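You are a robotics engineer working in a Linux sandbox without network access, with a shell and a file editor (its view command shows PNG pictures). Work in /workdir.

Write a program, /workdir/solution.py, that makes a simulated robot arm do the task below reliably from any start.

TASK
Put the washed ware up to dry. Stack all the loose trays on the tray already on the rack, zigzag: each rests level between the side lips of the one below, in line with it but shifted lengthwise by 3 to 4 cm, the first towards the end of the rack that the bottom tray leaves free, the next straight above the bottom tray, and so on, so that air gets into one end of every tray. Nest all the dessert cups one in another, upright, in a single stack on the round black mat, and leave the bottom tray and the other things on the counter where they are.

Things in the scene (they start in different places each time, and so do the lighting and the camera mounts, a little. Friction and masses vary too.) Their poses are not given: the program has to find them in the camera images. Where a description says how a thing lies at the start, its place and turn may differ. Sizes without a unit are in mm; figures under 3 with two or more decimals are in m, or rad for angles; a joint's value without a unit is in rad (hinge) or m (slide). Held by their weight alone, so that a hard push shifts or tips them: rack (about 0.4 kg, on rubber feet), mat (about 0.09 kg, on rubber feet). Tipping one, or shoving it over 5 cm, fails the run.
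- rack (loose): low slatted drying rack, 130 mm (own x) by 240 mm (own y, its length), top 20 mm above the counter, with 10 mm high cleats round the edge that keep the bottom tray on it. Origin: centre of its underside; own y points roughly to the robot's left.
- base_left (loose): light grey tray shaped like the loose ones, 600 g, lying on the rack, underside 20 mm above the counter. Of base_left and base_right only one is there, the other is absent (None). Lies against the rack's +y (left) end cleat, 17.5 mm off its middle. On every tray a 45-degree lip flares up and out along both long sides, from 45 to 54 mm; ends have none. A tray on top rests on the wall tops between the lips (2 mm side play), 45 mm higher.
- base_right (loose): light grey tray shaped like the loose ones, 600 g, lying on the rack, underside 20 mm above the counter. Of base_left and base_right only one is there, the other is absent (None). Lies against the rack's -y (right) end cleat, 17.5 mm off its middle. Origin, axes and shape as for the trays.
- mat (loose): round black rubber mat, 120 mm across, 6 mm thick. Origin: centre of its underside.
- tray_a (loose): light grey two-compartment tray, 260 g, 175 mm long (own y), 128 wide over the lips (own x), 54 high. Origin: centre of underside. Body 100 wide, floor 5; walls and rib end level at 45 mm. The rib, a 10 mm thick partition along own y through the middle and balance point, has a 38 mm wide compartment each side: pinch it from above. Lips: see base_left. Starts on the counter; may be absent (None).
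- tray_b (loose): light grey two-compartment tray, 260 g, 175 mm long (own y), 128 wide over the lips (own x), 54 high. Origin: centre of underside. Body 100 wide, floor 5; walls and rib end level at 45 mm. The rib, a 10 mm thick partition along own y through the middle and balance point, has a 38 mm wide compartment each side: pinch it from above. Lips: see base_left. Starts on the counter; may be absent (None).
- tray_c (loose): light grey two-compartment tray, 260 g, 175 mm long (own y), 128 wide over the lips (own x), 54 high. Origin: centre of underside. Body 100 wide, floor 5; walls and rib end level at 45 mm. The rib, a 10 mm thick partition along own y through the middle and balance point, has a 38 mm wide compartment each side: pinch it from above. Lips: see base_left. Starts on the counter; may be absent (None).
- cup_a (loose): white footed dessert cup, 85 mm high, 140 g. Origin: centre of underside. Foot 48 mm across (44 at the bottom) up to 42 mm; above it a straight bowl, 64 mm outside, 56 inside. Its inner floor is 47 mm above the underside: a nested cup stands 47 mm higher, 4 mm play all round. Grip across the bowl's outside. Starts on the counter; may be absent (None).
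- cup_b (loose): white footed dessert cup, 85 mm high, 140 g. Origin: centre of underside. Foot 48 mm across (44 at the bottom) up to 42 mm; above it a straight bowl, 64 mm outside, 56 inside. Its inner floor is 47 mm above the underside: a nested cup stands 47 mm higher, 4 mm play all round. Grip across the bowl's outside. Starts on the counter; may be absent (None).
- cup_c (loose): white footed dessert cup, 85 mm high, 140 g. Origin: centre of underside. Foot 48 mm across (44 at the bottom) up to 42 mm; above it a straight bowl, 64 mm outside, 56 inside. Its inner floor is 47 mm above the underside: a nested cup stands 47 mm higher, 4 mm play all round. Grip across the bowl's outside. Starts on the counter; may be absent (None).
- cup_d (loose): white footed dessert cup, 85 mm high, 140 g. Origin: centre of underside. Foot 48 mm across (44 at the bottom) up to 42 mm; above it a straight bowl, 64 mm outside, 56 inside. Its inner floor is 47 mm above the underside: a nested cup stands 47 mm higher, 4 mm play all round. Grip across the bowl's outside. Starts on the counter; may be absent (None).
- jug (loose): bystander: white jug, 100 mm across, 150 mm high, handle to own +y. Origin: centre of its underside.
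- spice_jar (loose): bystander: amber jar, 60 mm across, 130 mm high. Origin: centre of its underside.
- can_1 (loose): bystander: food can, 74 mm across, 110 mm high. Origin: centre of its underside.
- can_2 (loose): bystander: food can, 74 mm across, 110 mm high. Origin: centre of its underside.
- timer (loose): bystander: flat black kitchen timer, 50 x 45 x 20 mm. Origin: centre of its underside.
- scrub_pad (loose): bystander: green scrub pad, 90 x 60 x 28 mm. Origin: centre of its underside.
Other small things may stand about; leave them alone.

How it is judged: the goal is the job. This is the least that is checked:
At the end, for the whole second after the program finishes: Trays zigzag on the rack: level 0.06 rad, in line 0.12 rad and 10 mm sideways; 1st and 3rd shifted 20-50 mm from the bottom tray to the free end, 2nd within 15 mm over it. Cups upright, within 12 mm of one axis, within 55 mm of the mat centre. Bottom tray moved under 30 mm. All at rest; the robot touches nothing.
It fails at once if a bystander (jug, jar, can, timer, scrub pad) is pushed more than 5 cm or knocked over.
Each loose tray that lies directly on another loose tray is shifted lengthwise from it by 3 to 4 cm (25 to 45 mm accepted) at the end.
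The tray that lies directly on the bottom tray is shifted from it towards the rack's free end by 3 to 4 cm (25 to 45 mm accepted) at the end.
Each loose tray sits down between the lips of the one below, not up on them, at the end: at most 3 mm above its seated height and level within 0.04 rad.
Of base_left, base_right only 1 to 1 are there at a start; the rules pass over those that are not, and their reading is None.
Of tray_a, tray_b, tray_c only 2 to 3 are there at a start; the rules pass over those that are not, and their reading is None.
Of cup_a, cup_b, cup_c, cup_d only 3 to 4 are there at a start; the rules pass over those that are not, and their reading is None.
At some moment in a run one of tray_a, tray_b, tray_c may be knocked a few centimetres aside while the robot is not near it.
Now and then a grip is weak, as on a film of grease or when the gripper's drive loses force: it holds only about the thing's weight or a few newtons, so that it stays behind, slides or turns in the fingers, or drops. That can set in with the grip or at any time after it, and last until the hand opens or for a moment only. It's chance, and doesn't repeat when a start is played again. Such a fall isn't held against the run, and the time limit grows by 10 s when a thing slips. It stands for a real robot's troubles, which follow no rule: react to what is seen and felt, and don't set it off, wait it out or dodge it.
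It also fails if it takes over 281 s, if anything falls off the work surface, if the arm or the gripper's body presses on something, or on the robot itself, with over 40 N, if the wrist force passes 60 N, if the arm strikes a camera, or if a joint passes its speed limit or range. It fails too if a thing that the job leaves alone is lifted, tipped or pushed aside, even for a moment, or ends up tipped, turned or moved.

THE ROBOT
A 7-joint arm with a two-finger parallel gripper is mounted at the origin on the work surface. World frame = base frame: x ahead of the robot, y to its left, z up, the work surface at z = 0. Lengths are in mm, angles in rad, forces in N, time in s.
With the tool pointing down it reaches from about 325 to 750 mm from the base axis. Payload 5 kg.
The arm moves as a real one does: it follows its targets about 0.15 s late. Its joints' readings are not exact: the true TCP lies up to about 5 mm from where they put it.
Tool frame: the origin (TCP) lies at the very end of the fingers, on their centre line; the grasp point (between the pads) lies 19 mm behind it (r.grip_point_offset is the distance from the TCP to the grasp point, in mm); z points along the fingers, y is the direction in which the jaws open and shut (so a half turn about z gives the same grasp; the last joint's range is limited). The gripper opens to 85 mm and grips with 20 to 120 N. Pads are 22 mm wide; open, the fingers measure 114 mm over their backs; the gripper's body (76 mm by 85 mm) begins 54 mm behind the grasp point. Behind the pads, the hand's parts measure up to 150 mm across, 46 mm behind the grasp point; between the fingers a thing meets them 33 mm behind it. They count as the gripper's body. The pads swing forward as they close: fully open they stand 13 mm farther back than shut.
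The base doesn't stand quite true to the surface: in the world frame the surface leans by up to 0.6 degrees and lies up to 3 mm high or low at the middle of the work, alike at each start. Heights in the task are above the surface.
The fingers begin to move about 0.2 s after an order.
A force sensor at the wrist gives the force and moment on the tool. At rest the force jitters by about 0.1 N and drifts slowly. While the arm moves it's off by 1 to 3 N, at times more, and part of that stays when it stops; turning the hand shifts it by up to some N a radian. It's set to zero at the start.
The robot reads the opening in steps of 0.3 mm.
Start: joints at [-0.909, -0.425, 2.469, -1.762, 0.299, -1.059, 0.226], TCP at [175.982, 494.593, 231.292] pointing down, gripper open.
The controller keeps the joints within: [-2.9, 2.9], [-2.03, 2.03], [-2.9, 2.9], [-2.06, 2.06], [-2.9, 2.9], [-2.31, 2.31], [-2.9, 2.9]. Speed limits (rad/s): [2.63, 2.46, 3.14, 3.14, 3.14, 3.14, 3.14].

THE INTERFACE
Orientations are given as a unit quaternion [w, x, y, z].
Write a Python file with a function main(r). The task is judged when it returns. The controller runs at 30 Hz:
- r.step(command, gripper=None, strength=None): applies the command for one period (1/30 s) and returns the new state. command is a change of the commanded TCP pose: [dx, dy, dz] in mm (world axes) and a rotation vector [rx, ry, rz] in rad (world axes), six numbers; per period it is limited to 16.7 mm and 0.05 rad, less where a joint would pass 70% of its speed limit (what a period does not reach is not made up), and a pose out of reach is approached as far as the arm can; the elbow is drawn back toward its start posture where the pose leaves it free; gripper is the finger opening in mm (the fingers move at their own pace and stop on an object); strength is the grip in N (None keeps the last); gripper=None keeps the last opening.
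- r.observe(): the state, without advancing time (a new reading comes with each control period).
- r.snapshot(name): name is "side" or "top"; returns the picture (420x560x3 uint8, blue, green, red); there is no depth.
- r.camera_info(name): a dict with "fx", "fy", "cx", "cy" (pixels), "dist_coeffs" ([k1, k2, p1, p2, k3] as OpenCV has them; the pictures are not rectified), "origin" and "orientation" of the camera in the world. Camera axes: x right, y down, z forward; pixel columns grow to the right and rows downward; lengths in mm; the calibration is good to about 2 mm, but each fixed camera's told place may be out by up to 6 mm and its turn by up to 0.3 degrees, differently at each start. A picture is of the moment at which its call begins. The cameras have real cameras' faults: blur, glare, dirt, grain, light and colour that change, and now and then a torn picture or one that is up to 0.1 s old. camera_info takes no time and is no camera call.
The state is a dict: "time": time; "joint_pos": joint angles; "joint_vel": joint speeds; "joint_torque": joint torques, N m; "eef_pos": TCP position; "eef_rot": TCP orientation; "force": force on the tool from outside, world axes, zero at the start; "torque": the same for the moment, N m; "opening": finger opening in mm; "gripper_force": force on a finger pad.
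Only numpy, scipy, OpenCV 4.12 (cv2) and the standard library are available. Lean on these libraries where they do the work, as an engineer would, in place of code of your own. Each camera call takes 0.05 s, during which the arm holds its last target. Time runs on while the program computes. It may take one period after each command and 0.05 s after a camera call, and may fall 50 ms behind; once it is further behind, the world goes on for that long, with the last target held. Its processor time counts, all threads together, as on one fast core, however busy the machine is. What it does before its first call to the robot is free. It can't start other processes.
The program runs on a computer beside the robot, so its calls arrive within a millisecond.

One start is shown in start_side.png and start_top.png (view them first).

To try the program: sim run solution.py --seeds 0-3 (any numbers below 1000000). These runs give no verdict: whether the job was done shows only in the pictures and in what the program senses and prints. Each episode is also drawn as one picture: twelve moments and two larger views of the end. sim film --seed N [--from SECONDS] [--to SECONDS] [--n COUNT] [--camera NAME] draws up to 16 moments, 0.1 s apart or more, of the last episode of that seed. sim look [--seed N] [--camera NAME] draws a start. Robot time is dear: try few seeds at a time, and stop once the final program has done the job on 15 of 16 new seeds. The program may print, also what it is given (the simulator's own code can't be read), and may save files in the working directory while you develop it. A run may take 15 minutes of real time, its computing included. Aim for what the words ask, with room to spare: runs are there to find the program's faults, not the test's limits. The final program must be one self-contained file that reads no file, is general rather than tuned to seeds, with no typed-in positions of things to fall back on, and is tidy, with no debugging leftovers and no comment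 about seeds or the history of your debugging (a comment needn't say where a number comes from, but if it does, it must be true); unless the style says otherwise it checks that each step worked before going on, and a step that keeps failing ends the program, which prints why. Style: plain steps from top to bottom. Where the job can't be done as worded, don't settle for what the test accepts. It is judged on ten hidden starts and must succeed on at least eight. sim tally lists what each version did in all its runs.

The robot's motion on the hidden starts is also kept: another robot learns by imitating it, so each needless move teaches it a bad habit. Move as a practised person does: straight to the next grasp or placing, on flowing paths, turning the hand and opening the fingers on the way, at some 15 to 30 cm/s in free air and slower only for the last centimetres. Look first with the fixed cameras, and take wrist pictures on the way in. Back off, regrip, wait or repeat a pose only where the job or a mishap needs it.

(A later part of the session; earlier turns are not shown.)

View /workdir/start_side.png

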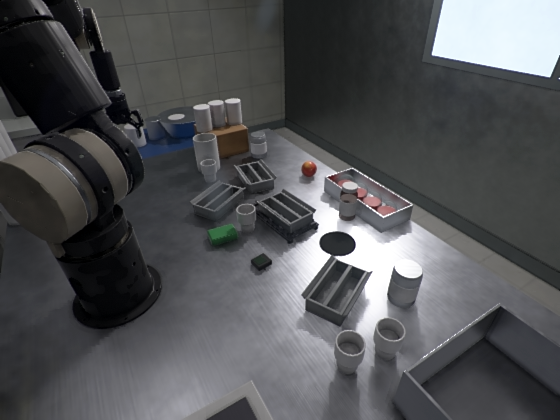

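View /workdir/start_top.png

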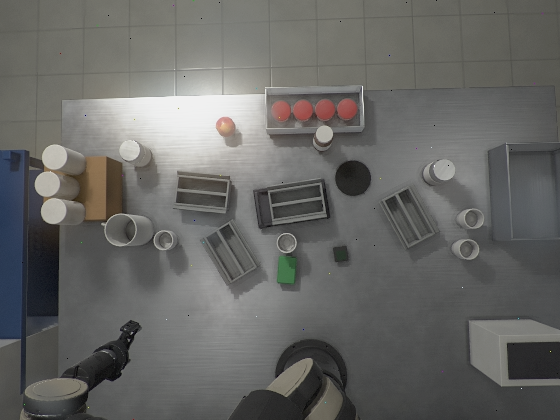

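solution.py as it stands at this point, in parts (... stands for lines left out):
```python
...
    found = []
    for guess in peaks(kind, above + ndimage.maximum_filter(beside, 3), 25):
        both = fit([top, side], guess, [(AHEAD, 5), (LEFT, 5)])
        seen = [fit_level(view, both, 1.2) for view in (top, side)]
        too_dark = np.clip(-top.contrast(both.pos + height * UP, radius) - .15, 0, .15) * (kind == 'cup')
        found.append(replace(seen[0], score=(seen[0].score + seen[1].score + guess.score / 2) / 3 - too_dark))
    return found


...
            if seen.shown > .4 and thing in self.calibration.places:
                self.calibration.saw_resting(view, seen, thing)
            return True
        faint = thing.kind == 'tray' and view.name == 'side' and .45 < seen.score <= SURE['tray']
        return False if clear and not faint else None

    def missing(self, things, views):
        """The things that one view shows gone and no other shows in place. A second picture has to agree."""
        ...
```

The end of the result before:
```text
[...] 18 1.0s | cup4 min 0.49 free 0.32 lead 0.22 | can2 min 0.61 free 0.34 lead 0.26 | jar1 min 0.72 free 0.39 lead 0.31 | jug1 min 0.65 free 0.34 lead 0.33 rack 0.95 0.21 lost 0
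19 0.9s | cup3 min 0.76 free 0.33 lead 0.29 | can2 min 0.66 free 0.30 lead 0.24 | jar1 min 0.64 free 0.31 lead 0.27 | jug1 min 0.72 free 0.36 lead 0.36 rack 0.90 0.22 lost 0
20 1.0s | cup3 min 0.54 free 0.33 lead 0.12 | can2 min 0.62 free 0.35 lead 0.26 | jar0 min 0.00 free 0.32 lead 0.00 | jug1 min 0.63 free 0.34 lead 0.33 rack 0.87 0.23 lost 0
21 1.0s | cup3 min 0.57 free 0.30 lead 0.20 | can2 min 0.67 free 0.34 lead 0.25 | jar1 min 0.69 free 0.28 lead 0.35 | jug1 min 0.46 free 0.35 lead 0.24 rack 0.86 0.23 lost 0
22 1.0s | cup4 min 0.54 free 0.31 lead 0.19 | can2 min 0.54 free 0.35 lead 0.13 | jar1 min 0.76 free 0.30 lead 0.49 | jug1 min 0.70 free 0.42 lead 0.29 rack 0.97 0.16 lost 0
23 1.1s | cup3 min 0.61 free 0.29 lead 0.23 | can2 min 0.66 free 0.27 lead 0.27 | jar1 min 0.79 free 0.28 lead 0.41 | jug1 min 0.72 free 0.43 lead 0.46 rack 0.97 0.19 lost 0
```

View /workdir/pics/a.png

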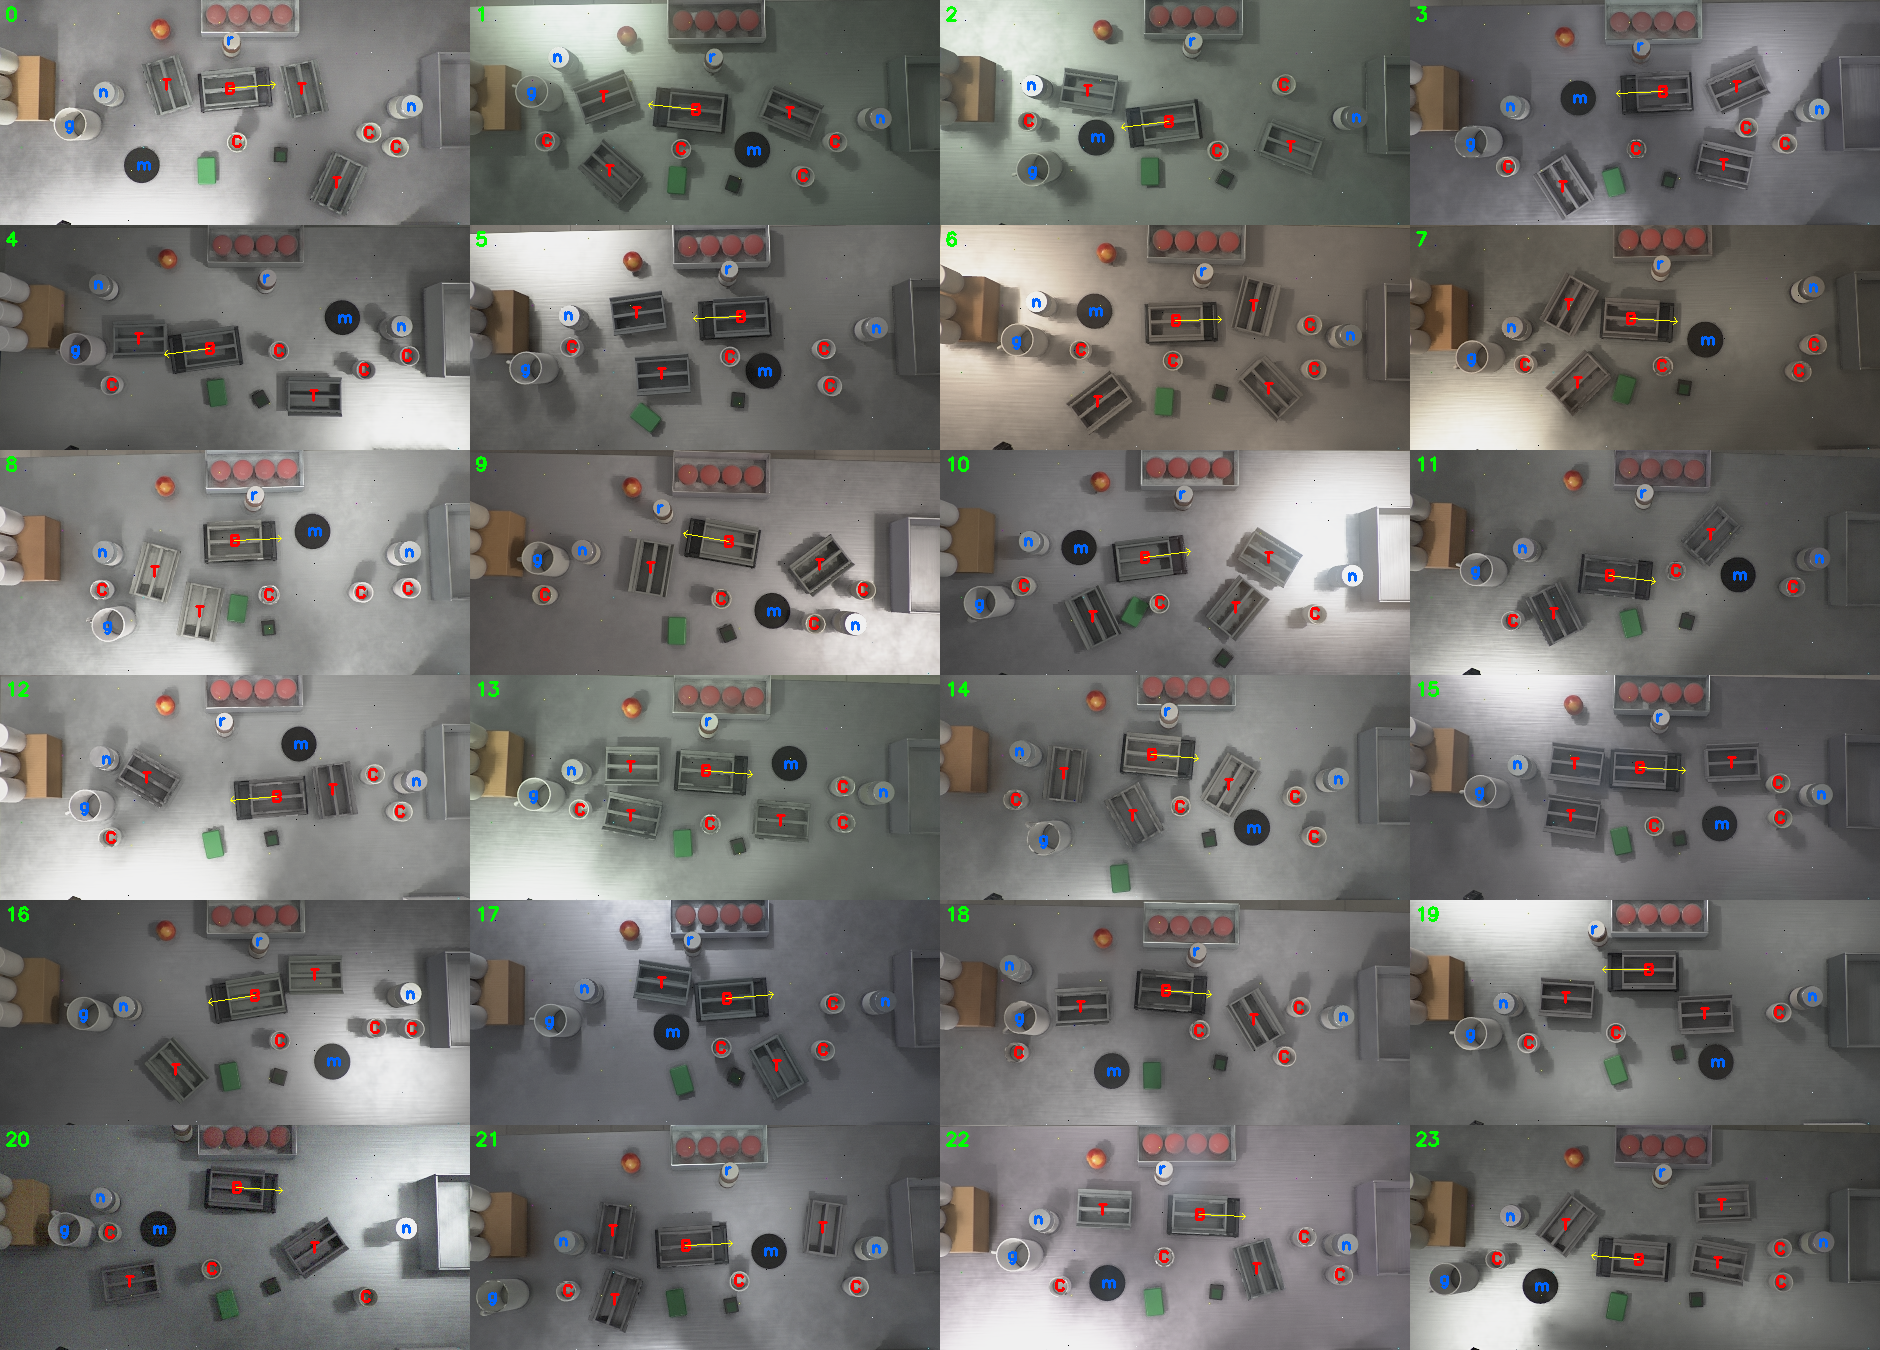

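```bash
cd /workdir && python3 - <<'E'
s=open('solution.py').read()
def rep(a,b,n=1):
    global s
    assert s.count(a)==n,(a,s.count(a)); s=s.replace(a,b)
rep('''        seen = [fit_level(view, both, 1.2) for view in (top, side)]
        too_dark = np.clip(-top.contrast(both.pos + height * UP, radius) - .15, 0, .15) * (kind == 'cup')
        found.append(replace(seen[0], score=(seen[0].score + seen[1].score + guess.score / 2) / 3 - too_dark))
''','''        seen, from_side = fit_level(top, both, 1.2), fit_level(side, both, 1.2).score
        seen.score = (seen.score + from_side + guess.score / 2) / 3
        if kind == 'cup' and from_side < .37:       # from above, any dark spot looks like the inside of a cup
            seen.score -= np.clip(-top.contrast(seen.pos + height * UP, radius) - .15, 0, .15)
        found.append(seen)
''')
rep('''        faint = thing.kind == 'tray' and view.name == 'side' and .45 < seen.score <= SURE['tray']
        return False if clear and not faint else None
''','''        faint = .25 < seen.score < .55 if thing.kind == 'cup' else view.name == 'side' and .45 < seen.score < .75
        return False if clear and not faint else None
''')
open('solution.py','w').write(s)
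E
OMP_NUM_THREADS=1 python3 off2.py h g k | awk '{print $6,$8,$10,$1,$4}' | sort | head -8; OMP_NUM_THREADS=1 python3 off2.py h g k | awk '{print $8,$1,$4}' | sort -r | head -4; wc -l solution.py; awk 'length>120{print NR": "length}' solution.py; sed -n '225,520p' solution.py
```

```bash
cd /workdir && sed -n '/^# -* the job/,$p' solution.py
```

```text
0.40 0.36 -0.02 56 cup3
0.44 0.29 0.18 21 cup4
0.46 0.32 0.22 12 cup3
0.49 0.32 0.22 62 cup4
0.54 0.30 0.10 11 cup3
0.55 0.30 0.22 55 cup3
0.55 0.31 0.20 66 cup4
0.57 0.29 0.26 58 cup4
0.40 19 cup4
0.38 52 cup4
0.36 56 cup3
0.36 42 cup4
1326 solution.py
323: 121
    radius, _, top = sections[-1]
    edges = [arc(radius + .5, top, 0)] + [arc(bore - 1, top, -1)] * (bore > 0)
    for radius, z0, z1 in sections * bool(distance > 150):
        half = np.arccos(radius / distance)
        edges.append(arc(radius, z0, 0, bearing - half, 2 * half))
        for side in (-half, half):
            foot = radius * heading(bearing + side)
            edges.append(line(foot + z0 * UP, foot + z1 * UP, 0, 5 * np.linalg.norm(own_eye) / distance))
    edges = placed(np.vstack(edges), thing.pose)
    return edges[~thing.contains(edges[:, None, :3] + np.arange(4, 100, 6.)[:, None] * unit(eye - thing.pos)).any(1)]


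# ---------------------------------------------------------------- pictures

CELL = 3.
GRID = np.stack(np.meshgrid(np.arange(150, 870, CELL), np.arange(-720, 720, CELL), [0.], indexing='ij'), -1)[:, :, 0]
WORK_AREA = (GRID[..., 0] > 220) & (GRID[..., 0] < 830) & (np.abs(GRID[..., 1]) < 690)


def kernel(edges, power=1):
    """Spectrum of level edges on the grid; with power 2 it ignores which side is brighter."""
    image = np.zeros(GRID.shape[:2], np.complex64)
    normal = (1j * (edges[:, 3] + 1j * edges[:, 4]) * edges[:, 6]) ** power / len(edges)
    cell, part = np.divmod(edges[:, :2] / CELL, 1)
    for corner in np.ndindex(2, 2):
        np.add.at(image, tuple((cell.astype(int) + corner).T), normal * np.abs(1 - part - corner).prod(1))
    return np.conj(fft.fft2(image))


YAWS = np.arange(48) * np.pi / 48
TRAY_KERNELS = np.array([kernel(placed(TRAY_EDGES, level(np.zeros(3), yaw))) for yaw in YAWS])


class View:
    """A picture, with the camera that took it and what is known to stand in its way."""

    def __init__(self, name, info, frames, correction, balls, things):
        self.name, self.info, self.balls, self.things = name, info, balls, things
        self.correct(correction)
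        self.focal, self.centre = np.array([info['fx'], info['fy']]), np.array([info['cx'], info['cy']])
        self.distortion = info['dist_coeffs']
        greys = [cv2.cvtColor(frame, cv2.COLOR_BGR2GRAY) for frame in frames]
        grey = greys[0] if len(greys) == 1 else np.sort(greys, axis=0)[len(greys) // 2]
        around = np.array([[1, 1, 1], [1, 0, 1], [1, 1, 1]], np.uint8)
        grey = np.clip(grey, cv2.subtract(cv2.erode(grey, around), 8), cv2.add(cv2.dilate(grey, around), 8))
        self.log = cv2.log(grey.astype(np.float32) + 25)
        self.gradient = cv2.merge([cv2.Scharr(self.log, -1, *d, scale=1 / 32) for d in ((1, 0), (0, 1))])

    def correct(self, correction):
        """Allow for the error in the camera's told place (mm) and turn (mrad)."""
        self.correction, self.eye = correction, self.info['origin'] - correction[:3]
        self.axes = (Rotation.from_rotvec(-correction[3:] / 1000)
                     * Rotation.from_quat(self.info['orientation'], scalar_first=True)).as_matrix()

    def project(self, points):
        c = (points - self.eye) @ self.axes
        x = c[..., :2] / c[..., 2:]
        r2 = (x * x).sum(-1, keepdims=True)
        k1, k2, p1, p2, k3 = self.distortion
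        p = np.array([p2, p1])
        return (x * (1 + r2 * (k1 + r2 * (k2 + r2 * k3)) + 2 * (x @ p)[..., None]) + p * r2) * self.focal + self.centre

    def image_plane(self, point):
        """The level and the upright direction across the line of sight to a point."""
        sideways = heading(azimuth(point - self.eye) + np.pi / 2)
        return np.array([sideways, np.cross(unit(point - self.eye), sideways)])

    def sees(self, points, owner):
        """Which points of the owner are not behind the arm or another thing."""
        lengths = np.linalg.norm(points - self.eye, axis=1, keepdims=True)
        rays, centres = (points - self.eye) / lengths, self.balls[:, :3] - self.eye
        along = np.minimum(rays @ centres.T, lengths)
        clear = ((centres ** 2).sum(1) - 2 * along * (rays @ centres.T) + along ** 2 > self.balls[:, 3] ** 2).all(1)
        sight = points[:, None] - rays[:, None] * np.geomspace(4, 330, 36)[:, None]
        for other in self.things:
            if other.label is not owner.label and gap(sight[::8], other.pos).min() < other.radius + 50:
                clear &= ~other.contains(sight).any(1)
        return clear

    def scorer(self, edges, motions=()):
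        """A function that scores the edges for many small shifts along the motions at once."""
        points, sign = edges[:, :3], edges[:, 6].astype(np.float32)
        pixels = self.project(points)
        tx, ty = unit(self.project(points + edges[:, 3:6]) - pixels).T.astype(np.float32)
        flow = np.array([self.project(points + motion) - pixels for motion in motions]).reshape(-1, pixels.size)

        def scores(shifts, faint):
            at = (pixels.ravel() + shifts @ flow).astype(np.float32).reshape(len(shifts), -1, 2)
            mode = cv2.INTER_CUBIC if len(shifts) < 100 else cv2.INTER_LINEAR
            gx, gy = cv2.split(cv2.remap(self.gradient, at, None, mode))
            across, along = gx * ty - gy * tx, gx * tx + gy * ty
            match = across * sign + (np.abs(across) - np.abs(along)) * (sign == 0)
            return (match / np.sqrt(gx * gx + gy * gy + faint ** 2)).mean(1)
        return scores

    def contrast(self, centre, radius):
        """How much brighter a level disc is than its surroundings, as the logarithm of the ratio."""
        rings = [self.project(arc(share * radius, 0, 0)[:, :3] + centre) for share in (.25, .5, .75, .95, 1.7)]
        *inside, outside = [cv2.remap(self.log, ring[None].astype(np.float32), None, cv2.INTER_LINEAR) for ring in rings]
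        return np.hstack(inside).mean() - np.median(outside)

    def correlate(self, height, kernels, power=1):
        """How well level edges at this height fit at each place of the grid."""
        pixels = cv2.resize(self.project(GRID[1::3, 1::3] + height * UP).astype(np.float32), None, fx=3, fy=3)
        plan = cv2.remap(self.log, pixels, None, cv2.INTER_CUBIC, borderMode=cv2.BORDER_REPLICATE)
        g = (cv2.Scharr(plan, -1, 0, 1) + 1j * cv2.Scharr(plan, -1, 1, 0)) / 32
        g = (g / np.sqrt(np.abs(g) ** 2 + .02 ** 2)) ** power
        return fft.ifft2(fft.fft2(g.astype(np.complex64)) * kernels).real


def fit(views, thing, slides, turns=()):
    """The thing as the views show it, sought along (direction, reach) and about (axis, reach).

    Its score and the share shown are 0 if it is hidden in one of the views.
    """
    lever, scorers, shown = 70, [], 1.
    for view in views:
        edges = edges_of(thing, view.eye)
        visible = view.sees(edges[:, :3], thing)
        if visible.sum() < 20:
            return replace(thing, score=0., shown=0.)
        edges, shown = edges[visible], min(shown, visible.mean())
        scorers.append(view.scorer(edges, [direction for direction, _ in slides]
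                                   + [np.cross(axis / lever, edges[:, :3] - thing.mark) for axis, _ in turns]))

    def best_of(centre, steps, faint):
        shifts = centre + np.stack(np.meshgrid(*steps), -1).reshape(-1, len(steps))
        return shifts[sum(scorer(shifts, faint) for scorer in scorers).argmax()]

    reaches = [reach for _, reach in slides] + [reach * lever for _, reach in turns]
    best = best_of(0, [np.linspace(-reach, reach, 2 * round(reach / 2.3) + 1) for reach in reaches], .03)
    for step in (1.2, .8, .5, .25):
        best = best_of(best, [(-step, 0, step)] * len(best), .1)
    seen = thing.moved(sum(k * direction for k, (direction, _) in zip(best, slides)),
                       sum((k * axis / lever for k, (axis, _) in zip(best[len(slides):], turns)), np.zeros(3)))
    return replace(seen, score=np.mean([scorer(best[None], .015) for scorer in scorers]), shown=shown)


def fit_level(view, thing, reach=8, along=None):
    """The thing as the view shows it, at the height it is thought to have."""
    yaw = thing.pose[3]
    return fit([view], thing, [(heading(yaw), along or reach), (heading(yaw + np.pi / 2), reach)],
               [(UP, .035)] * (thing.kind == 'tray'))


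def sight_line(view, thing):
    """The move along the line of sight that raises the thing by one millimetre."""
    return (view.eye - thing.mark) / (view.eye - thing.mark)[2]


def peaks(kind, scores, count, height=0.):
    """Things standing at the best places of a score map, or of a stack of maps, one for each yaw."""
    layers = scores.reshape(-1, *WORK_AREA.shape)
    best, found, n = layers.max(0) * WORK_AREA, [], 20 if kind == 'tray' else 13
    for _ in range(count):
        i, j = np.unravel_index(best.argmax(), best.shape)
        pos = GRID[i, j] + (surface(GRID[i, j]) + height) * UP
        found.append(Thing(kind, level(pos, YAWS[layers[:, i, j].argmax()]), best[i, j]))
        best[max(i - n, 0):i + n, max(j - n, 0):j + n] = -1
    return found


def find_level_trays(view):
    guesses = peaks('tray', view.correlate(48, TRAY_KERNELS), 6)
    trays = [fit_level(view, guess) for guess in guesses if guess.score > .4]
    return [tray for tray in trays if tray.score > .8 and tray.shown > .45]


def find_stray_tray(top, side):
    """The clearest tray that is not yet known, at any height and lying askew, or None."""
    guesses = [fit_level(top, guess) for height in (15, 70, 125)
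               for guess in peaks('tray', top.correlate(height + 48, TRAY_KERNELS), 7, height) if guess.score > .33]
    known = [top.project(thing.mark) for thing in top.things if thing.kind == 'tray']
    trays, tried = [], []
    for guess in sorted(guesses, key=lambda g: -g.score):
        pixel = top.project(guess.mark)
        if guess.shown > .4 and all(gap(pixel, p) > 12 for p in tried) and (
                guess.pos[2] > 60 or all(gap(pixel, p) > 2 for p in known)):
            tried.append(pixel)
            tray = fit_askew(top, side, guess)
            if tray.score > .72 and all(np.linalg.norm(tray.pos - other.pos) > 30 for other in top.things):
                trays.append(tray)
            if len(tried) == 4 or trays and trays[-1].score > .85:
                break
    best = max(trays, key=lambda tray: tray.score, default=None)
    return replace(best, pose=level(best.pos, best.pose[3])) if best and best.tilt < .07 else best


def fit_askew(top, side, guess):
    """The full pose of a tray that the top picture shows roughly as the guess."""
    along, across, _ = guess.axes.T
    ray = sight_line(top, guess)
    above = [fit([top], guess.moved(0, pitch * across + roll * along), [(along, 14), (across, 5)], [(UP, .035)])
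             for pitch, roll in product(np.arange(-4, 5) * .2, np.arange(-2, 3) * .24)]
    both = []
    for tray in sorted(above, key=lambda t: -t.score)[:20]:
        for height in (30, 100):
            seen = fit([side], tray.moved(ray * (height - tray.pos[2])), [(ray, 36)], [(across, .1), (along, .12)])
            both.append(replace(seen, score=seen.score * min(1, 2 * seen.shown) + tray.score))
    freedom = [(along, 2.3), (across, 2.3), (ray, 2.3)], [(along, .035), (across, .035), (UP, .035)]
    best = max((fit([top, side], tray, *freedom) for tray in sorted(both, key=lambda t: -t.score)[:4]),
               key=lambda t: t.score)
    return fit([top, side], best, *freedom)


def find_round(kind, top, side):
    """Candidates for an upright round thing on the counter, scored in both pictures."""
    sections, bore = ROUND[kind]
    radius, _, height = sections[-1]
    rims = [(arc(radius + .5, 0, 1), 2)] + [(arc(bore - 1, 0, -1), 1)] * (bore > 0)
    above, beside = (np.mean([view.correlate(height, kernel(rim, power), power) for rim, power in rims], 0)
                     for view in (top, side))
    found = []
    for guess in peaks(kind, above + ndimage.maximum_filter(beside, 3), 25):
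        both = fit([top, side], guess, [(AHEAD, 5), (LEFT, 5)])
        seen, from_side = fit_level(top, both, 1.2), fit_level(side, both, 1.2).score
        seen.score = (seen.score + from_side + guess.score / 2) / 3
        if kind == 'cup' and from_side < .37:       # from above, any dark spot looks like the inside of a cup
            seen.score -= np.clip(-top.contrast(seen.pos + height * UP, radius) - .15, 0, .15)
        found.append(seen)
    return found


def find_stray_cup(top, side):
    """The clearest upright cup on the counter that is not yet known, or None."""
    return max((cup for cup in find_round('cup', top, side) if cup.score > .5 and cup.shown > .8
                and all(other.distance(cup.pos) > 20 for other in top.things if other.kind != 'mat')),
               key=lambda cup: cup.score, default=None)


def find_lying_cup(top, side):
    """The clearest cup that lies on its side, on the counter or on top of a tray, or None."""
    corners = [(-42, -22, 0), (0, -24, 0), (0, -32, 0), (43, -32, 0), (43, 32, 0), (0, 32, 0), (0, 24, 0), (-42, 22, 0)]
    outline = np.vstack([line(corners[i - 1], corners[i], 1, 4) for i in range(len(corners))])
    kernels = np.array([kernel(placed(outline, level(np.zeros(3), 2 * yaw))) for yaw in YAWS])
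    found = []
    for guess, half_turn in product(peaks('cup', top.correlate(32, kernels), 12, 32), (0, np.pi)):
        cup = Thing('cup', np.r_[guess.pos, 0, LYING_TILT * heading(2 * guess.pose[3] + half_turn + np.pi / 2)[:2]])
        cup = fit([top], cup.moved(-42 * cup.axes[:, 2]), [(AHEAD, 7), (LEFT, 7)], [(UP, .14)])
        under = [other for other in top.things if other.distance(guess.pos) < 0]
        if cup.shown > .7 and all(other.kind in ('tray', 'mat') for other in under):
            ray, lift = sight_line(top, cup), max([other.top - surface(cup.pos) for other in under], default=0)
            beside = fit([side], cup.moved(lift / 2 * ray), [(ray, lift / 2 + 3), (side.image_plane(cup.mark)[0], 2.3)])
            cup = cup.moved(np.clip((beside.pos - cup.pos)[2], 0, lift) * ray)
            found.append(replace(cup, score=(guess.score + cup.score + beside.score) / 3))
    return max((cup for cup in found if cup.score > .52), key=lambda cup: cup.score, default=None)


def find_trays_and_mat(top):
    """The bottom tray, with its yaw towards the rack's free end, the loose trays and the mat."""
    trays = find_level_trays(top)
    if not 3 <= len(trays) <= 4:
        raise Failure(f'found {len(trays)} trays, not 3 or 4')
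    racked = [fit_level(top, tray.moved(RACK_TOP * sight_line(top, tray))) for tray in trays]
    ways = [replace(tray, pose=tray.pose + [0, 0, 0, turn, 0, 0]) for tray in racked for turn in (0, np.pi)]
    base = max(ways, key=lambda tray: top.scorer(placed(RACK_EDGES, tray.pose))(np.zeros((1, 0)), .05)[0])
    mat = fit_level(top, peaks('mat', top.correlate(HEIGHT['mat'], kernel(arc(60, 0, -1))), 1)[0])
    if mat.score < SURE['mat']:
        raise Failure('could not find the mat')
    return base, [tray for tray in trays if tray.label is not base.label], mat


def find_tall_things(top, side):
    """The cups, and what has to be steered clear of. They look alike, so each place goes to the kind it fits best."""
    wanted, found = {'jug': 1, 'cup': 4, 'can': 2, 'jar': 1}, []
    for thing in sorted((t for kind in wanted for t in find_round(kind, top, side)), key=lambda t: -t.score):
        free = all(other.distance(thing.pos) > 22 for other in top.things + found)
        optional = thing.kind == 'cup' and wanted['cup'] == 1
        if free and wanted[thing.kind] and thing.score > (.43 if optional else .33):
            wanted[thing.kind] -= 1
            found.append(thing)
    if wanted['cup'] > 1:
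        raise Failure('found fewer than three cups')
    return found


# ---------------------------------------------------------------- calibration

class Calibration:
    """Least squares for the errors of both cameras and of the joints, and for the places of the ware.

    A point is a pair: a constant, and a dict from unknowns to the matrices that they are multiplied by.
    """

    def __init__(self):
        self.columns, self.equations, self.solution = {}, [], np.zeros(0)
        self.places, self.sightings = {}, set()
        for camera in ('top', 'side'):
            self.unknown(np.zeros(6), [3, 3, 3, 2.5, 2.5, 2.5], camera)     # shift in mm, turn in mrad
        self.unknown(np.zeros(7), [.0025] * 7, 'joints')

    def __getitem__(self, key):
        return self.solution[self.columns[key]]

    def unknown(self, guess, spread, key=None):
        key, n = key or len(self.columns), len(self.solution)
```

```text
# ---------------------------------------------------------------- the job

@dataclass
class Grip:
    """A thing in the fingers."""
    thing: Thing
    taken_from: np.ndarray      # the thing's pose before it was lifted
    free_above: float           # the height read for the hand from which the thing hangs free
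    offset: object              # the calibration's unknown for the thing's origin in the hand's frame
    swing: float = 0.           # the thing's turn about the jaws' axis
    doubt: float = 0.           # how much lower than it is thought to the thing may hang
    pad_force: float = None     # steady for as long as the thing stays put

    @property
    def leaning(self):
        """Whether the hand has to lean too far to set the thing on its pile."""
        return abs(self.swing) > .4


class Job:
    """What is where, and the steps that move the ware."""

    def __init__(self, r):
        self.r, self.arm, self.calibration = r, Arm(r), Calibration()
        self.things, self.grip = [], None
        top, side = self.look('top', 5), self.look('side', 5)
        base, trays, mat = find_trays_and_mat(top)
        self.enter([base, mat] + trays, top, side, 16)
        self.enter(find_tall_things(top, side), top, side, 5)
        self.piles = {'tray': [base], 'cup': [mat]}
        self.loose, self.lost = trays + [thing for thing in self.things if thing.kind == 'cup'], []
        self.homes = [replace(thing) for thing in self.loose]
        # With the jaws along the side camera's line of sight, it sees best what the jaws do not centre.
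        self.cup_yaw = azimuth(mat.pos - side.eye) + np.pi / 2

    def enter(self, things, top, side, reach):
        """Add things found in the top picture, and bring the two cameras into line on them."""
        self.things += things
        for thing in things:
            self.calibration.rest(thing)
            self.calibration.saw_resting(top, thing, thing)
            seen = fit_level(side, thing, reach)
            if seen.score > SURE.get(thing.kind, 1):
                self.calibration.saw_resting(side, seen, thing)
        self.recalibrate()
        for view in (top, side):
            view.correct(self.calibration[view.name])

    @property
    def held(self):
        return self.grip and self.grip.thing

    @property
    def free_end(self):
        return heading(self.piles['tray'][0].pose[3])

    def remaining(self, kind):
        return [thing for thing in self.loose + self.lost + [self.held] if thing and thing.kind == kind]

    # ---- checking that things are where they should be

    def look(self, camera, frames=1):
        if self.held:
            self.held.pose = self.pose_in_hand()
        return View(camera, self.r.camera_info(camera), [self.r.snapshot(camera) for _ in range(frames)],
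                    self.calibration[camera], self.arm.balls(), self.things)

    def recalibrate(self):
        self.calibration.solve()
        self.arm.joint_errors = self.calibration['joints']

    def in_place(self, thing, view):
        """Whether the view shows the thing where it should be; None if it cannot tell."""
        seen = fit_level(view, thing)
        off = np.abs(view.image_plane(thing.mark) @ (seen.pos - thing.pos))
        clear = seen.shown > (.25 if thing.kind == 'tray' and view.name == 'top' else .6)
        if thing.kind == 'tray' and seen.score < .9:    # its long edges still fit if it has slid lengthwise
            slid = fit_level(view, thing, 7, 45)
            if slid.score > seen.score + .13:
                return False if clear else None
        if seen.score > SURE[thing.kind] and off[0] < 5 and off[1] < (5 if view.name == 'top' else 10):
            if seen.shown > .4 and thing in self.calibration.places:
                self.calibration.saw_resting(view, seen, thing)
            return True
        faint = .25 < seen.score < .55 if thing.kind == 'cup' else view.name == 'side' and .45 < seen.score < .75
        return False if clear and not faint else None

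    def missing(self, things, views):
        """The things that one view shows gone and no other shows in place. A second picture has to agree."""
        gone = []
        for thing in things:
            doubters = []
            for view in views:
                verdict = self.in_place(thing, view)
                if verdict:
                    break
                doubters += [view.name] * (verdict is False)
            else:
                if doubters and self.in_place(thing, self.look(doubters[0], 3)) is False:
                    gone.append(thing)
        return gone

    def review(self, views):
        """Check all the ware at rest, and mark as lost what is not where it should be."""
        trays, cups = self.piles['tray'], self.piles['cup']
        if len(trays) == 1:
            self.follow(trays[0], views[0], 36)
        for thing in self.missing(self.loose + trays[1:], views):
            self.lose(thing)
        while len(cups) > 1 and self.missing(cups[-1:], views) and not self.follow(cups[-1], views[0], 12):
            self.lose(cups[-1])
        self.recalibrate()
        askew = [tray for layer, tray in enumerate(trays) if layer and not self.on_seat(tray, layer)]
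        if askew:
            self.lose(askew[0])

    def follow(self, thing, top, reach):
        """Allow for a pile having been nudged. Returns whether its top thing is seen within reach."""
        seen = fit_level(top, thing, 12, reach)
        found = seen.score > SURE[thing.kind] + .17 and seen.shown > .6
        if found and gap(seen.pos, thing.pos) > 2:
            thing.pose = seen.pose
            self.calibration.rest(thing, (1, 1, 1))
        return found

    def on_seat(self, tray, layer):
        off = tray.pos - self.seat('tray', layer)[:3]
        return abs(off @ self.free_end) < 5 and abs(off @ np.cross(UP, self.free_end)) < 4.5

    # ---- finding things again

    def lose(self, thing):
        """The thing, and whatever stands on it, has to be found again."""
        pile = self.piles[thing.kind]
        layer = pile.index(thing) if thing in pile else len(pile)
        for gone in pile[layer:] or [thing] * (thing not in self.lost):
            self.lost.append(gone)
            self.things.remove(gone)
            self.calibration.places.pop(gone, None)
        del pile[layer:]
        self.loose = [other for other in self.loose if other is not thing]

    def adopt(self, thing, seen, among):
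        """The lost thing is the one seen, and joins the list."""
        self.lost.remove(thing)
        self.things.append(thing)
        among.append(thing)
        thing.pose = seen.pose
        self.calibration.rest(thing, (1, 1, 1))

    def search(self, thing):
        """Find a lost thing: from where the hand is if that will do, else with the arm swung out of the way."""
        seen = self.find_nearby(thing, self.look('top', 3), self.look('side', 3))
        if seen:
            return self.adopt(thing, seen, self.loose)
        last, now = azimuth(thing.pos), azimuth(self.arm.goal)
        for bearing in sorted(np.clip([last + .75, last - .75], -1., 1.2),
                              key=lambda b: (abs(b - last) < .6, abs(b - now) - b / 3)):
            yaw = self.arm.goal[3] + bearing - azimuth(self.arm.goal)
            self.arm.go(self.path(level(560 * heading(bearing) + 240 * UP, yaw), 60, 0))
            top, side = self.look('top', 3), self.look('side', 3)
            self.review([top, side])
            seen = self.find_seated(thing, top, side)
            if seen:
                return self.adopt(thing, seen, self.piles[thing.kind])
            if thing.kind == 'tray':
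                seen = find_stray_tray(top, side)
            else:
                seen = find_stray_cup(top, side) or find_lying_cup(top, side)
            if seen:
                return self.adopt(thing, seen, self.loose)
        raise Failure(f'a {thing.kind} is lost, or lies where it cannot be gripped')

    def find_nearby(self, thing, top, side):
        """The thing standing on the counter near where it was, if the pictures leave no doubt of it."""
        if abs(thing.pos[2] - surface(thing.pos)) > 4:
            return None
        if thing.kind == 'cup':
            return find_stray_cup(top, side) or (thing if self.in_place(thing, side) else None)
        return max((tray for view in (top, side) for tray in find_level_trays(view)
                    if tray.score > .85 and tray.shown > .7 and gap(tray.pos, thing.pos) < 130
                    and all(other.distance(tray.pos) > 30 for other in self.things)),
                   key=lambda tray: tray.score, default=None)

    def find_seated(self, thing, top, side):
        """The thing sitting properly on its pile, if it does."""
        seated = replace(thing, pose=self.seat(thing.kind))
        play = 20 if self.piles[thing.kind][-1].kind == 'mat' else 4.5
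        above = fit_level(top, seated, play + 2)
        beside = fit_level(side, above, 5)
        sure = above.score > SURE[thing.kind] + .15 and beside.score > SURE[thing.kind] - .05
        return above if sure and gap(above.pos, seated.pos) < play and gap(above.pos, beside.pos) < 6 else None

    # ---- planning

    def seat(self, kind, layer=None):
        """The pose for a layer of a pile, by default the next."""
        pile = self.piles[kind]
        layer = layer or len(pile)
        below = pile[layer - 1]
        if kind == 'cup':
            return level(below.pos + PITCH[below.kind] * UP, self.cup_yaw)
        return level(below.pos + PITCH[kind] * UP - (-1) ** layer * ZIGZAG * self.free_end, pile[0].pose[3])

    def blocks_seat(self, thing):
        seated = Thing(thing.kind, self.seat(thing.kind))
        return thing.top > seated.pos[2] - 5 and seated.room(thing) < 5

    def free_place(self):
        """A pose for the held thing: at a clear place where such things stood, with room for the hand."""
        arm, thing = self.arm, self.held
        others = [other for other in self.things + self.lost if other is not thing]
        homes = [home for home in self.homes if home.kind == thing.kind]
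        if thing.kind == 'cup':
            here = Thing('cup', self.grip.taken_from).mark
            homes.append(Thing('cup', level([*here[:2], surface(here)])))
        turns = np.arange(-2 * np.pi, 2 * np.pi, np.pi / 12 if thing.kind == 'cup' else np.pi)
        options = []
        for home in homes:
            room = min(10, *map(home.room, others))
            for yaw in home.pose[3] + turns[arm.wrist_allows(home.pos, home.pose[3] + turns)]:
                hand = self.hand_pose_for(level(home.pos, yaw))
                way = np.linalg.norm((hand - arm.goal) * METRIC)
                options.append((2 * room + self.hand_room(hand, thing) - way / 30, hand, level(home.pos, yaw)))
        for _, hand, pose in sorted(options, key=lambda option: -option[0]):
            if not self.grip.leaning or arm.can_lean(hand):
                return pose
        raise Failure('there is no place to stand the cup up')

    def next_of(self, kind):
        """The thing to move next: first whatever is in the way of the pile, from the top, else the nearest."""
        ready = [thing for thing in self.loose if thing.kind == kind]
        in_the_way = [thing for thing in ready if self.blocks_seat(thing)]
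        if in_the_way:
            return max(in_the_way, key=lambda thing: thing.mark[2])
        if self.arm.leans_back():       # the arc that swings the shoulder comes down best far out and to the right
            ready = [thing for thing in ready if np.hypot(*thing.pos[:2]) > 520 and thing.pos[1] < 0] or ready
        return min(ready, key=lambda thing: gap(thing.pos, self.arm.goal))

    def path(self, end, rise, fall):
        body = hand_points(GRIP_WIDTH[self.held.kind] if self.held else 85)
        if self.held:
            own = Rotation.from_rotvec(self.grip.swing * LEFT).apply(self.held.underside())
            body = np.vstack([body, own + self.calibration[self.grip.offset] - self.grip.doubt * UP])
        obstacles = [thing for thing in self.things + self.lost if thing is not self.held]
        if not self.arm.leans_back():
            return rounded(route(self.arm.goal, end, rise, fall, body, obstacles))
        over = arch(raised_to(self.arm.goal, 230), end)
        onward = rounded(route(over[-1], end, 0, fall, body, obstacles))
        return rounded(np.vstack([self.arm.goal, rounded(over + [onward[20]], 40), onward[21:]]))

    def hand_room(self, pose, thing):
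        """The room, up to 28 mm, that the open hand has at a pose."""
        points = rotation(pose).apply(hand_points(OPENING[thing.kind]) + 8 * UP) + pose[:3]
        return min(np.min(other.distance(points), where=points[:, 2] < other.top + 12, initial=28)
                   for other in self.things if other is not thing)

    def grasp_pose(self, thing):
        """Where the hand takes the thing. A cup allows any yaw: clear of its neighbours, with little turning."""
        arm, pos = self.arm, thing.pos + thing.axes[:, 2] * GRIP_HEIGHT[thing.kind]
        if thing.kind == 'tray':
            return np.r_[pos, arm.nearest_yaw(pos, thing.pose[3]), thing.pose[4:]]
        if thing.tilt:
            return self.leaning_grasp(thing)
        before = arm.wrist_angle(arm.goal, arm.goal[3])
        after = arm.wrist_angle(self.seat('cup'), self.cup_yaw)

        def merit(pose):
            wrist = arm.wrist_angle(pos, pose[3])
            return self.hand_room(pose, thing) - 3 * abs(wrist - before) - 3 * abs(half_turns(wrist - after))

        return max((level(pos, arm.nearest_yaw(pos, yaw)) for yaw in YAWS[::2]), key=merit)

    def leaning_grasp(self, cup):
        """Leaning towards the mouth of a lying cup, the hand can stand it up by leaning the other way."""
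        axis = cup.axes[:, 2]
        across, yaws = heading(azimuth(axis) + np.pi / 2), azimuth(axis) + np.arange(-2, 3) * np.pi
        poses = [np.r_[cup.pos + 68 * axis - Rotation.from_rotvec(lean * across).apply(19 * UP), yaw, lean * across[:2]]
                 for yaw in yaws[self.arm.wrist_allows(cup.pos, yaws)] for lean in np.arange(.1, .75, .1)]
        for pose in sorted(poses, key=lambda p: -min(self.hand_room(p, cup), 12) - 10 * np.hypot(*p[4:])):
            if self.arm.can_lean(pose):
                return pose
        raise Failure('a cup has rolled out of reach')

    # ---- the thing in the hand

    def point_in_hand(self):
        return self.arm.state['eef_pos'], {'joints': self.arm.jacobian, self.grip.offset: self.arm.turn.as_matrix()}

    def pose_in_hand(self):
        return pose_of(self.arm.pos + self.arm.turn.apply(self.calibration[self.grip.offset]),
                       self.arm.turn * Rotation.from_rotvec(self.grip.swing * LEFT), self.arm.goal[3])

    def hand_pose_for(self, pose):
        """Where the hand has to be for the held thing to have a level pose."""
        turn = rotation(pose) * Rotation.from_rotvec(-self.grip.swing * LEFT)
        return pose_of(pose[:3] - turn.apply(self.calibration[self.grip.offset]), turn, pose[3])

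    def feel_grip(self):
        """Stop at once if the thing leaves the fingers, or slides in them, which eases the force on the pads."""
        arm, grip, thing = self.arm, self.grip, self.held
        pad_force = arm.state['gripper_force']
        lifting = gap(arm.pos, grip.taken_from) < 30 and arm.goal[2] > arm.pos[2]
        if pad_force < .3 or arm.state['opening'] < GRIP_WIDTH[thing.kind] * .8 - 3:
            stayed = gap(arm.pos, grip.taken_from) < 30
            thing.pose = grip.taken_from if stayed else level(arm.pos * [1, 1, 0] + 10 * UP, arm.goal[3])
            self.grip, arm.opening = None, OPENING[thing.kind]
            self.lose(thing)
            list(arm.stop(arm.pos[2] + 15))
            raise Mishap(f'the {thing.kind} slipped out of the fingers')
        if grip.pad_force is None:
            grip.pad_force = pad_force if arm.state['eef_pos'][2] > grip.free_above else None
        elif pad_force < min(grip.pad_force, GRIP_FORCE) - 1.3 and grip.doubt < FULL_SLIDE[thing.kind]:
            grip.doubt = FULL_SLIDE[thing.kind]
            for _ in arm.stop(max(arm.pos[2], (grip.free_above + 48) * lifting)):
                self.feel_grip()
            self.remeasure_grip()
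            raise Mishap(f'the {thing.kind} slid in the fingers')
        elif abs(pad_force - grip.pad_force) > 1.5:
            grip.doubt = max(grip.doubt, 3.)

    def see_grip(self, view):
        """Refine where the thing lies in the fingers."""
        thing = self.held
        seen = fit([view], thing, list(zip(view.image_plane(thing.mark), (8, 5))))
        if seen.score > SURE[thing.kind]:
            self.calibration.saw(view, seen, self.point_in_hand(), 6)
            self.recalibrate()

    def remeasure_grip(self):
        """With the arm at rest, see how far the thing has slid down and swung between the pads."""
        view, arm, grip, thing = self.look('side', 3), self.arm, self.grip, self.held
        _, jaws, up = arm.turn.as_matrix().T
        reach = FULL_SLIDE[thing.kind] / 2
        midway = thing.moved(-(reach + GRIP_HEIGHT[thing.kind] + self.calibration[grip.offset][2]) * up)
        pads = arm.pos + 15 * up - midway.mark

        def swung(angle):
            guess = midway.moved(pads - Rotation.from_rotvec(angle * jaws).apply(pads), angle * jaws)
            return fit([view], guess, [(view.image_plane(guess.mark)[0], 2.3), (up, reach + 2)]), angle

        seen, angle = max(map(swung, np.arange(-6, 7) * .06), key=lambda fitted: fitted[0].score - abs(fitted[1]) / 2)
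        grip.pad_force = arm.state['gripper_force']
        if seen.score > SURE[thing.kind] * .9:
            offset = arm.turn.inv().apply(seen.pos - arm.pos) * [1, 0, 1]
            grip.offset, grip.swing, grip.doubt = self.calibration.unknown(offset, [3, .4, 2]), grip.swing + angle, 4.

    # ---- the steps

    def reach_for(self, thing):
        """Bring the open fingers down round a cup's bowl or a tray's rib."""
        arm, grasp = self.arm, self.grasp_pose(thing)
        axis, start = rotation(grasp).apply(UP), arm.goal
        for _ in arm.follow(self.path(shifted(grasp, 70 * axis), 50 * (gap(start, grasp) > 60), 15), last=85):
            if gap(arm.goal, start) > 40 or gap(arm.goal, grasp) < 20:
                arm.opening = OPENING[thing.kind]
        if thing.kind == 'tray' and self.missing([thing], [self.look('side')]):
            arm.wait(.3)
            self.lose(thing)
            raise Mishap('the tray has moved')
        touch = arm.lower(grasp, axis, lambda height: np.interp(height, [0, 8, 36, 50], [12, 42, 42, 85]))
        if touch is not None:
            self.finger_met(thing, touch)

    def finger_met(self, thing, touch):
        """A finger on a cup's rim tells to which side the cup stands; anything else is looked for anew."""
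        arm = self.arm
        along, jaws, up = arm.turn.as_matrix().T
        if thing.kind == 'cup' and not thing.tilt:
            beside = arm.state['eef_pos'] + 12 * np.sign(touch[3:] @ along) * jaws, {'joints': arm.jacobian}
            self.calibration.equate(beside, self.calibration.resting(thing), jaws[None] / 1.2)
            self.recalibrate()
        else:
            self.lose(thing)
        arm.go(rounded([arm.goal, shifted(arm.goal, 40 * up)]))
        raise Mishap(f'a finger met the {thing.kind}')

    def take(self, thing):
        """Close the fingers on the thing, and use the pause to check the rest of the ware."""
        arm, layers = self.arm, len(self.piles[thing.kind])
        arm.wait(.1)
        arm.opening, ordered_at = 0, arm.state['time']
        arm.wait(.13)
        top = self.look('top')
        arm.wait_for_fingers(ordered_at)
        if abs(arm.state['opening'] - GRIP_WIDTH[thing.kind]) > 5:
            self.open_hand(thing.kind)
            self.lose(thing)
            raise Mishap(f'the fingers did not close on the {thing.kind}')
        offset, axis = rotation(arm.goal).inv().apply([thing.pos - arm.goal[:3], thing.axes[:, 2]])
        self.grip = Grip(thing, thing.pose, arm.state['eef_pos'][2] + 1, self.calibration.unknown(offset, [10, .4, 6]),
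                         swing=np.arctan2(axis[0], axis[2]), doubt=6. * (thing.pos[2] > surface(thing.pos) + 3))
        self.loose.remove(thing)
        self.calibration.equate(self.point_in_hand(), self.calibration.resting(thing), arm.turn.as_matrix().T[::2] / .8)
        del self.calibration.places[thing]
        side = self.look('side')
        seen = fit([side], thing, list(zip(side.image_plane(thing.mark), (10, 7))))
        if seen.score > SURE[thing.kind] + .05:
            self.calibration.saw(side, seen, self.point_in_hand(), 3 if thing.kind == 'cup' else 1.2)
        self.review([top, side])
        if len(self.piles[thing.kind]) < layers:
            self.let_go(self.loose, self.pose_in_hand())
            raise Mishap(f'the pile of {thing.kind}s has been disturbed')

    def carry(self, destination, below=None):
        """Take the held thing to just above its destination. Both that and the hand's pose returned are functions."""
        arm = self.arm
        hover = (below.top - destination()[2] if below else 0) + 16 + self.grip.doubt
        unchecked = below in self.piles['tray'][1:]

        def target():
            return self.hand_pose_for(destination())

        if gap(arm.goal, target()) < 3 and abs(arm.goal - target())[3:].max() < .03:
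            return target
        rise = min(max(self.grip.free_above + 40 - arm.goal[2], 0), 40)
        for _ in arm.follow(self.path(shifted(target(), hover * UP), rise, 26), last=50):
            self.feel_grip()
            if unchecked and gap(arm.pos, below.pos) < 180:     # a last look before the load hides the pile
                unchecked = False
                if self.missing([below], [self.look('top')]):
                    self.lose(below)
                    raise Mishap('the pile of trays has been disturbed')
        self.see_grip(self.look('side'))
        return target

    def set_down(self, target):
        """Lower the held thing until it stands, moving off any rim or lip that it catches on.

        Returns whether the touch tells the height of the place.
        """
        arm, grip, nudge, caught_at = self.arm, self.grip, np.zeros(3), 0.

        def speed_at(height):
            free = min(height - grip.doubt, abs(height - caught_at)) - 1.5
            return np.clip(free / .33, 8 if grip.doubt else 5, 65)

        for _ in range(5):
            touch = arm.lower(shifted(target(), nudge), UP, speed_at, 7 if grip.doubt else 4, self.feel_grip)
            if touch is not None and grip.doubt == FULL_SLIDE[self.held.kind]:
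                self.remeasure_grip()
            caught_at = arm.pos[2] - target()[2]
            if touch is None or caught_at < 4 + grip.doubt:
                return touch is not None and not grip.doubt
            nudge = nudge + 3.5 * self.way_off(touch)
            grip.pad_force, grip.free_above = None, arm.state['eef_pos'][2] + 3
            arm.go(rounded([arm.goal, shifted(arm.goal, 6 * UP)]))
        raise Mishap(f'the {self.held.kind} would not go down')

    def way_off(self, touch):
        """A sloping lip pushes a tray towards its seat; a cup has to move away from where its foot met the rim."""
        force, moment = touch[:3], touch[3:]
        if self.held.kind == 'tray':
            across = heading(self.arm.goal[3] + np.pi / 2)
            return across * np.clip(force @ across / force[2], -1, 1)
        lever = self.pose_in_hand()[:3] - self.arm.pos - self.arm.turn.apply(SENSOR * UP)
        return -unit(np.cross(UP, moment - np.cross(lever, force)))

    def open_hand(self, kind):
        """Returns a picture from above, taken while the fingers open."""
        self.arm.opening, ordered_at = OPENING[kind], self.arm.state['time']
        self.arm.step(trim=False)
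        top = self.look('top')
        self.arm.wait_for_fingers(ordered_at)
        return top

    def let_go(self, among, pose, felt=False):
        """Release the held thing at a pose, add it to the list, and use the pause to check the ware."""
        thing = self.held
        thing.pose = pose
        self.calibration.rest(thing)
        self.calibration.equate(self.point_in_hand(), self.calibration.resting(thing),
                                np.diag([1, 1, 1 if felt else .1]) / (3 if self.grip.doubt else 1))
        self.recalibrate()
        self.grip = None
        among.append(thing)
        self.review([self.open_hand(thing.kind), self.look('side')])

    def put_on_pile(self):
        kind = self.held.kind
        yaw = self.arm.nearest_yaw(self.seat(kind), self.seat(kind)[3])
        felt = self.set_down(self.carry(lambda: level(self.seat(kind)[:3], yaw), self.piles[kind][-1]))
        self.let_go(self.piles[kind], self.seat(kind), felt)

    def put_aside(self):
        place = self.free_place()
        felt = self.set_down(self.carry(lambda: place))
        self.let_go(self.loose, place, felt)

    def move_one(self, kind):
        """Bring one more thing to its pile, or do what has to be done before that."""
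        if not self.held:
            lost = [thing for thing in self.lost if thing.kind == kind]
            if lost and not any(self.blocks_seat(thing) for thing in self.loose if thing.kind == kind):
                return self.search(lost[-1])
            thing = self.next_of(kind)
            self.reach_for(thing)
            self.take(thing)
        blocked = any(self.blocks_seat(other) for other in self.loose + self.lost if other.kind == self.held.kind)
        if blocked or self.grip.leaning:
            self.put_aside()
        else:
            self.put_on_pile()


def main(r):
    try:
        job = Job(r)
        mishaps = 0
        while job.remaining('cup') or job.remaining('tray'):
            if job.arm.state['time'] > 260:
                raise Failure('out of time')
            try:
                job.move_one('cup' if job.remaining('cup') else 'tray')
            except Mishap as mishap:
                print(f'{job.arm.state["time"]:.1f} s: {mishap}')
                mishaps += 1
                if mishaps > 12:
                    raise Failure(f'too many mishaps, the last: {mishap}')
        job.arm.go(rounded([job.arm.goal, shifted(job.arm.goal, 65 * UP)]))
        print(f'Done: {len(job.piles["cup"]) - 1} cups nested, {len(job.piles["tray"]) - 1} trays stacked.')
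    except Failure as failure:
        print(f'Stopped: {failure}.')
```

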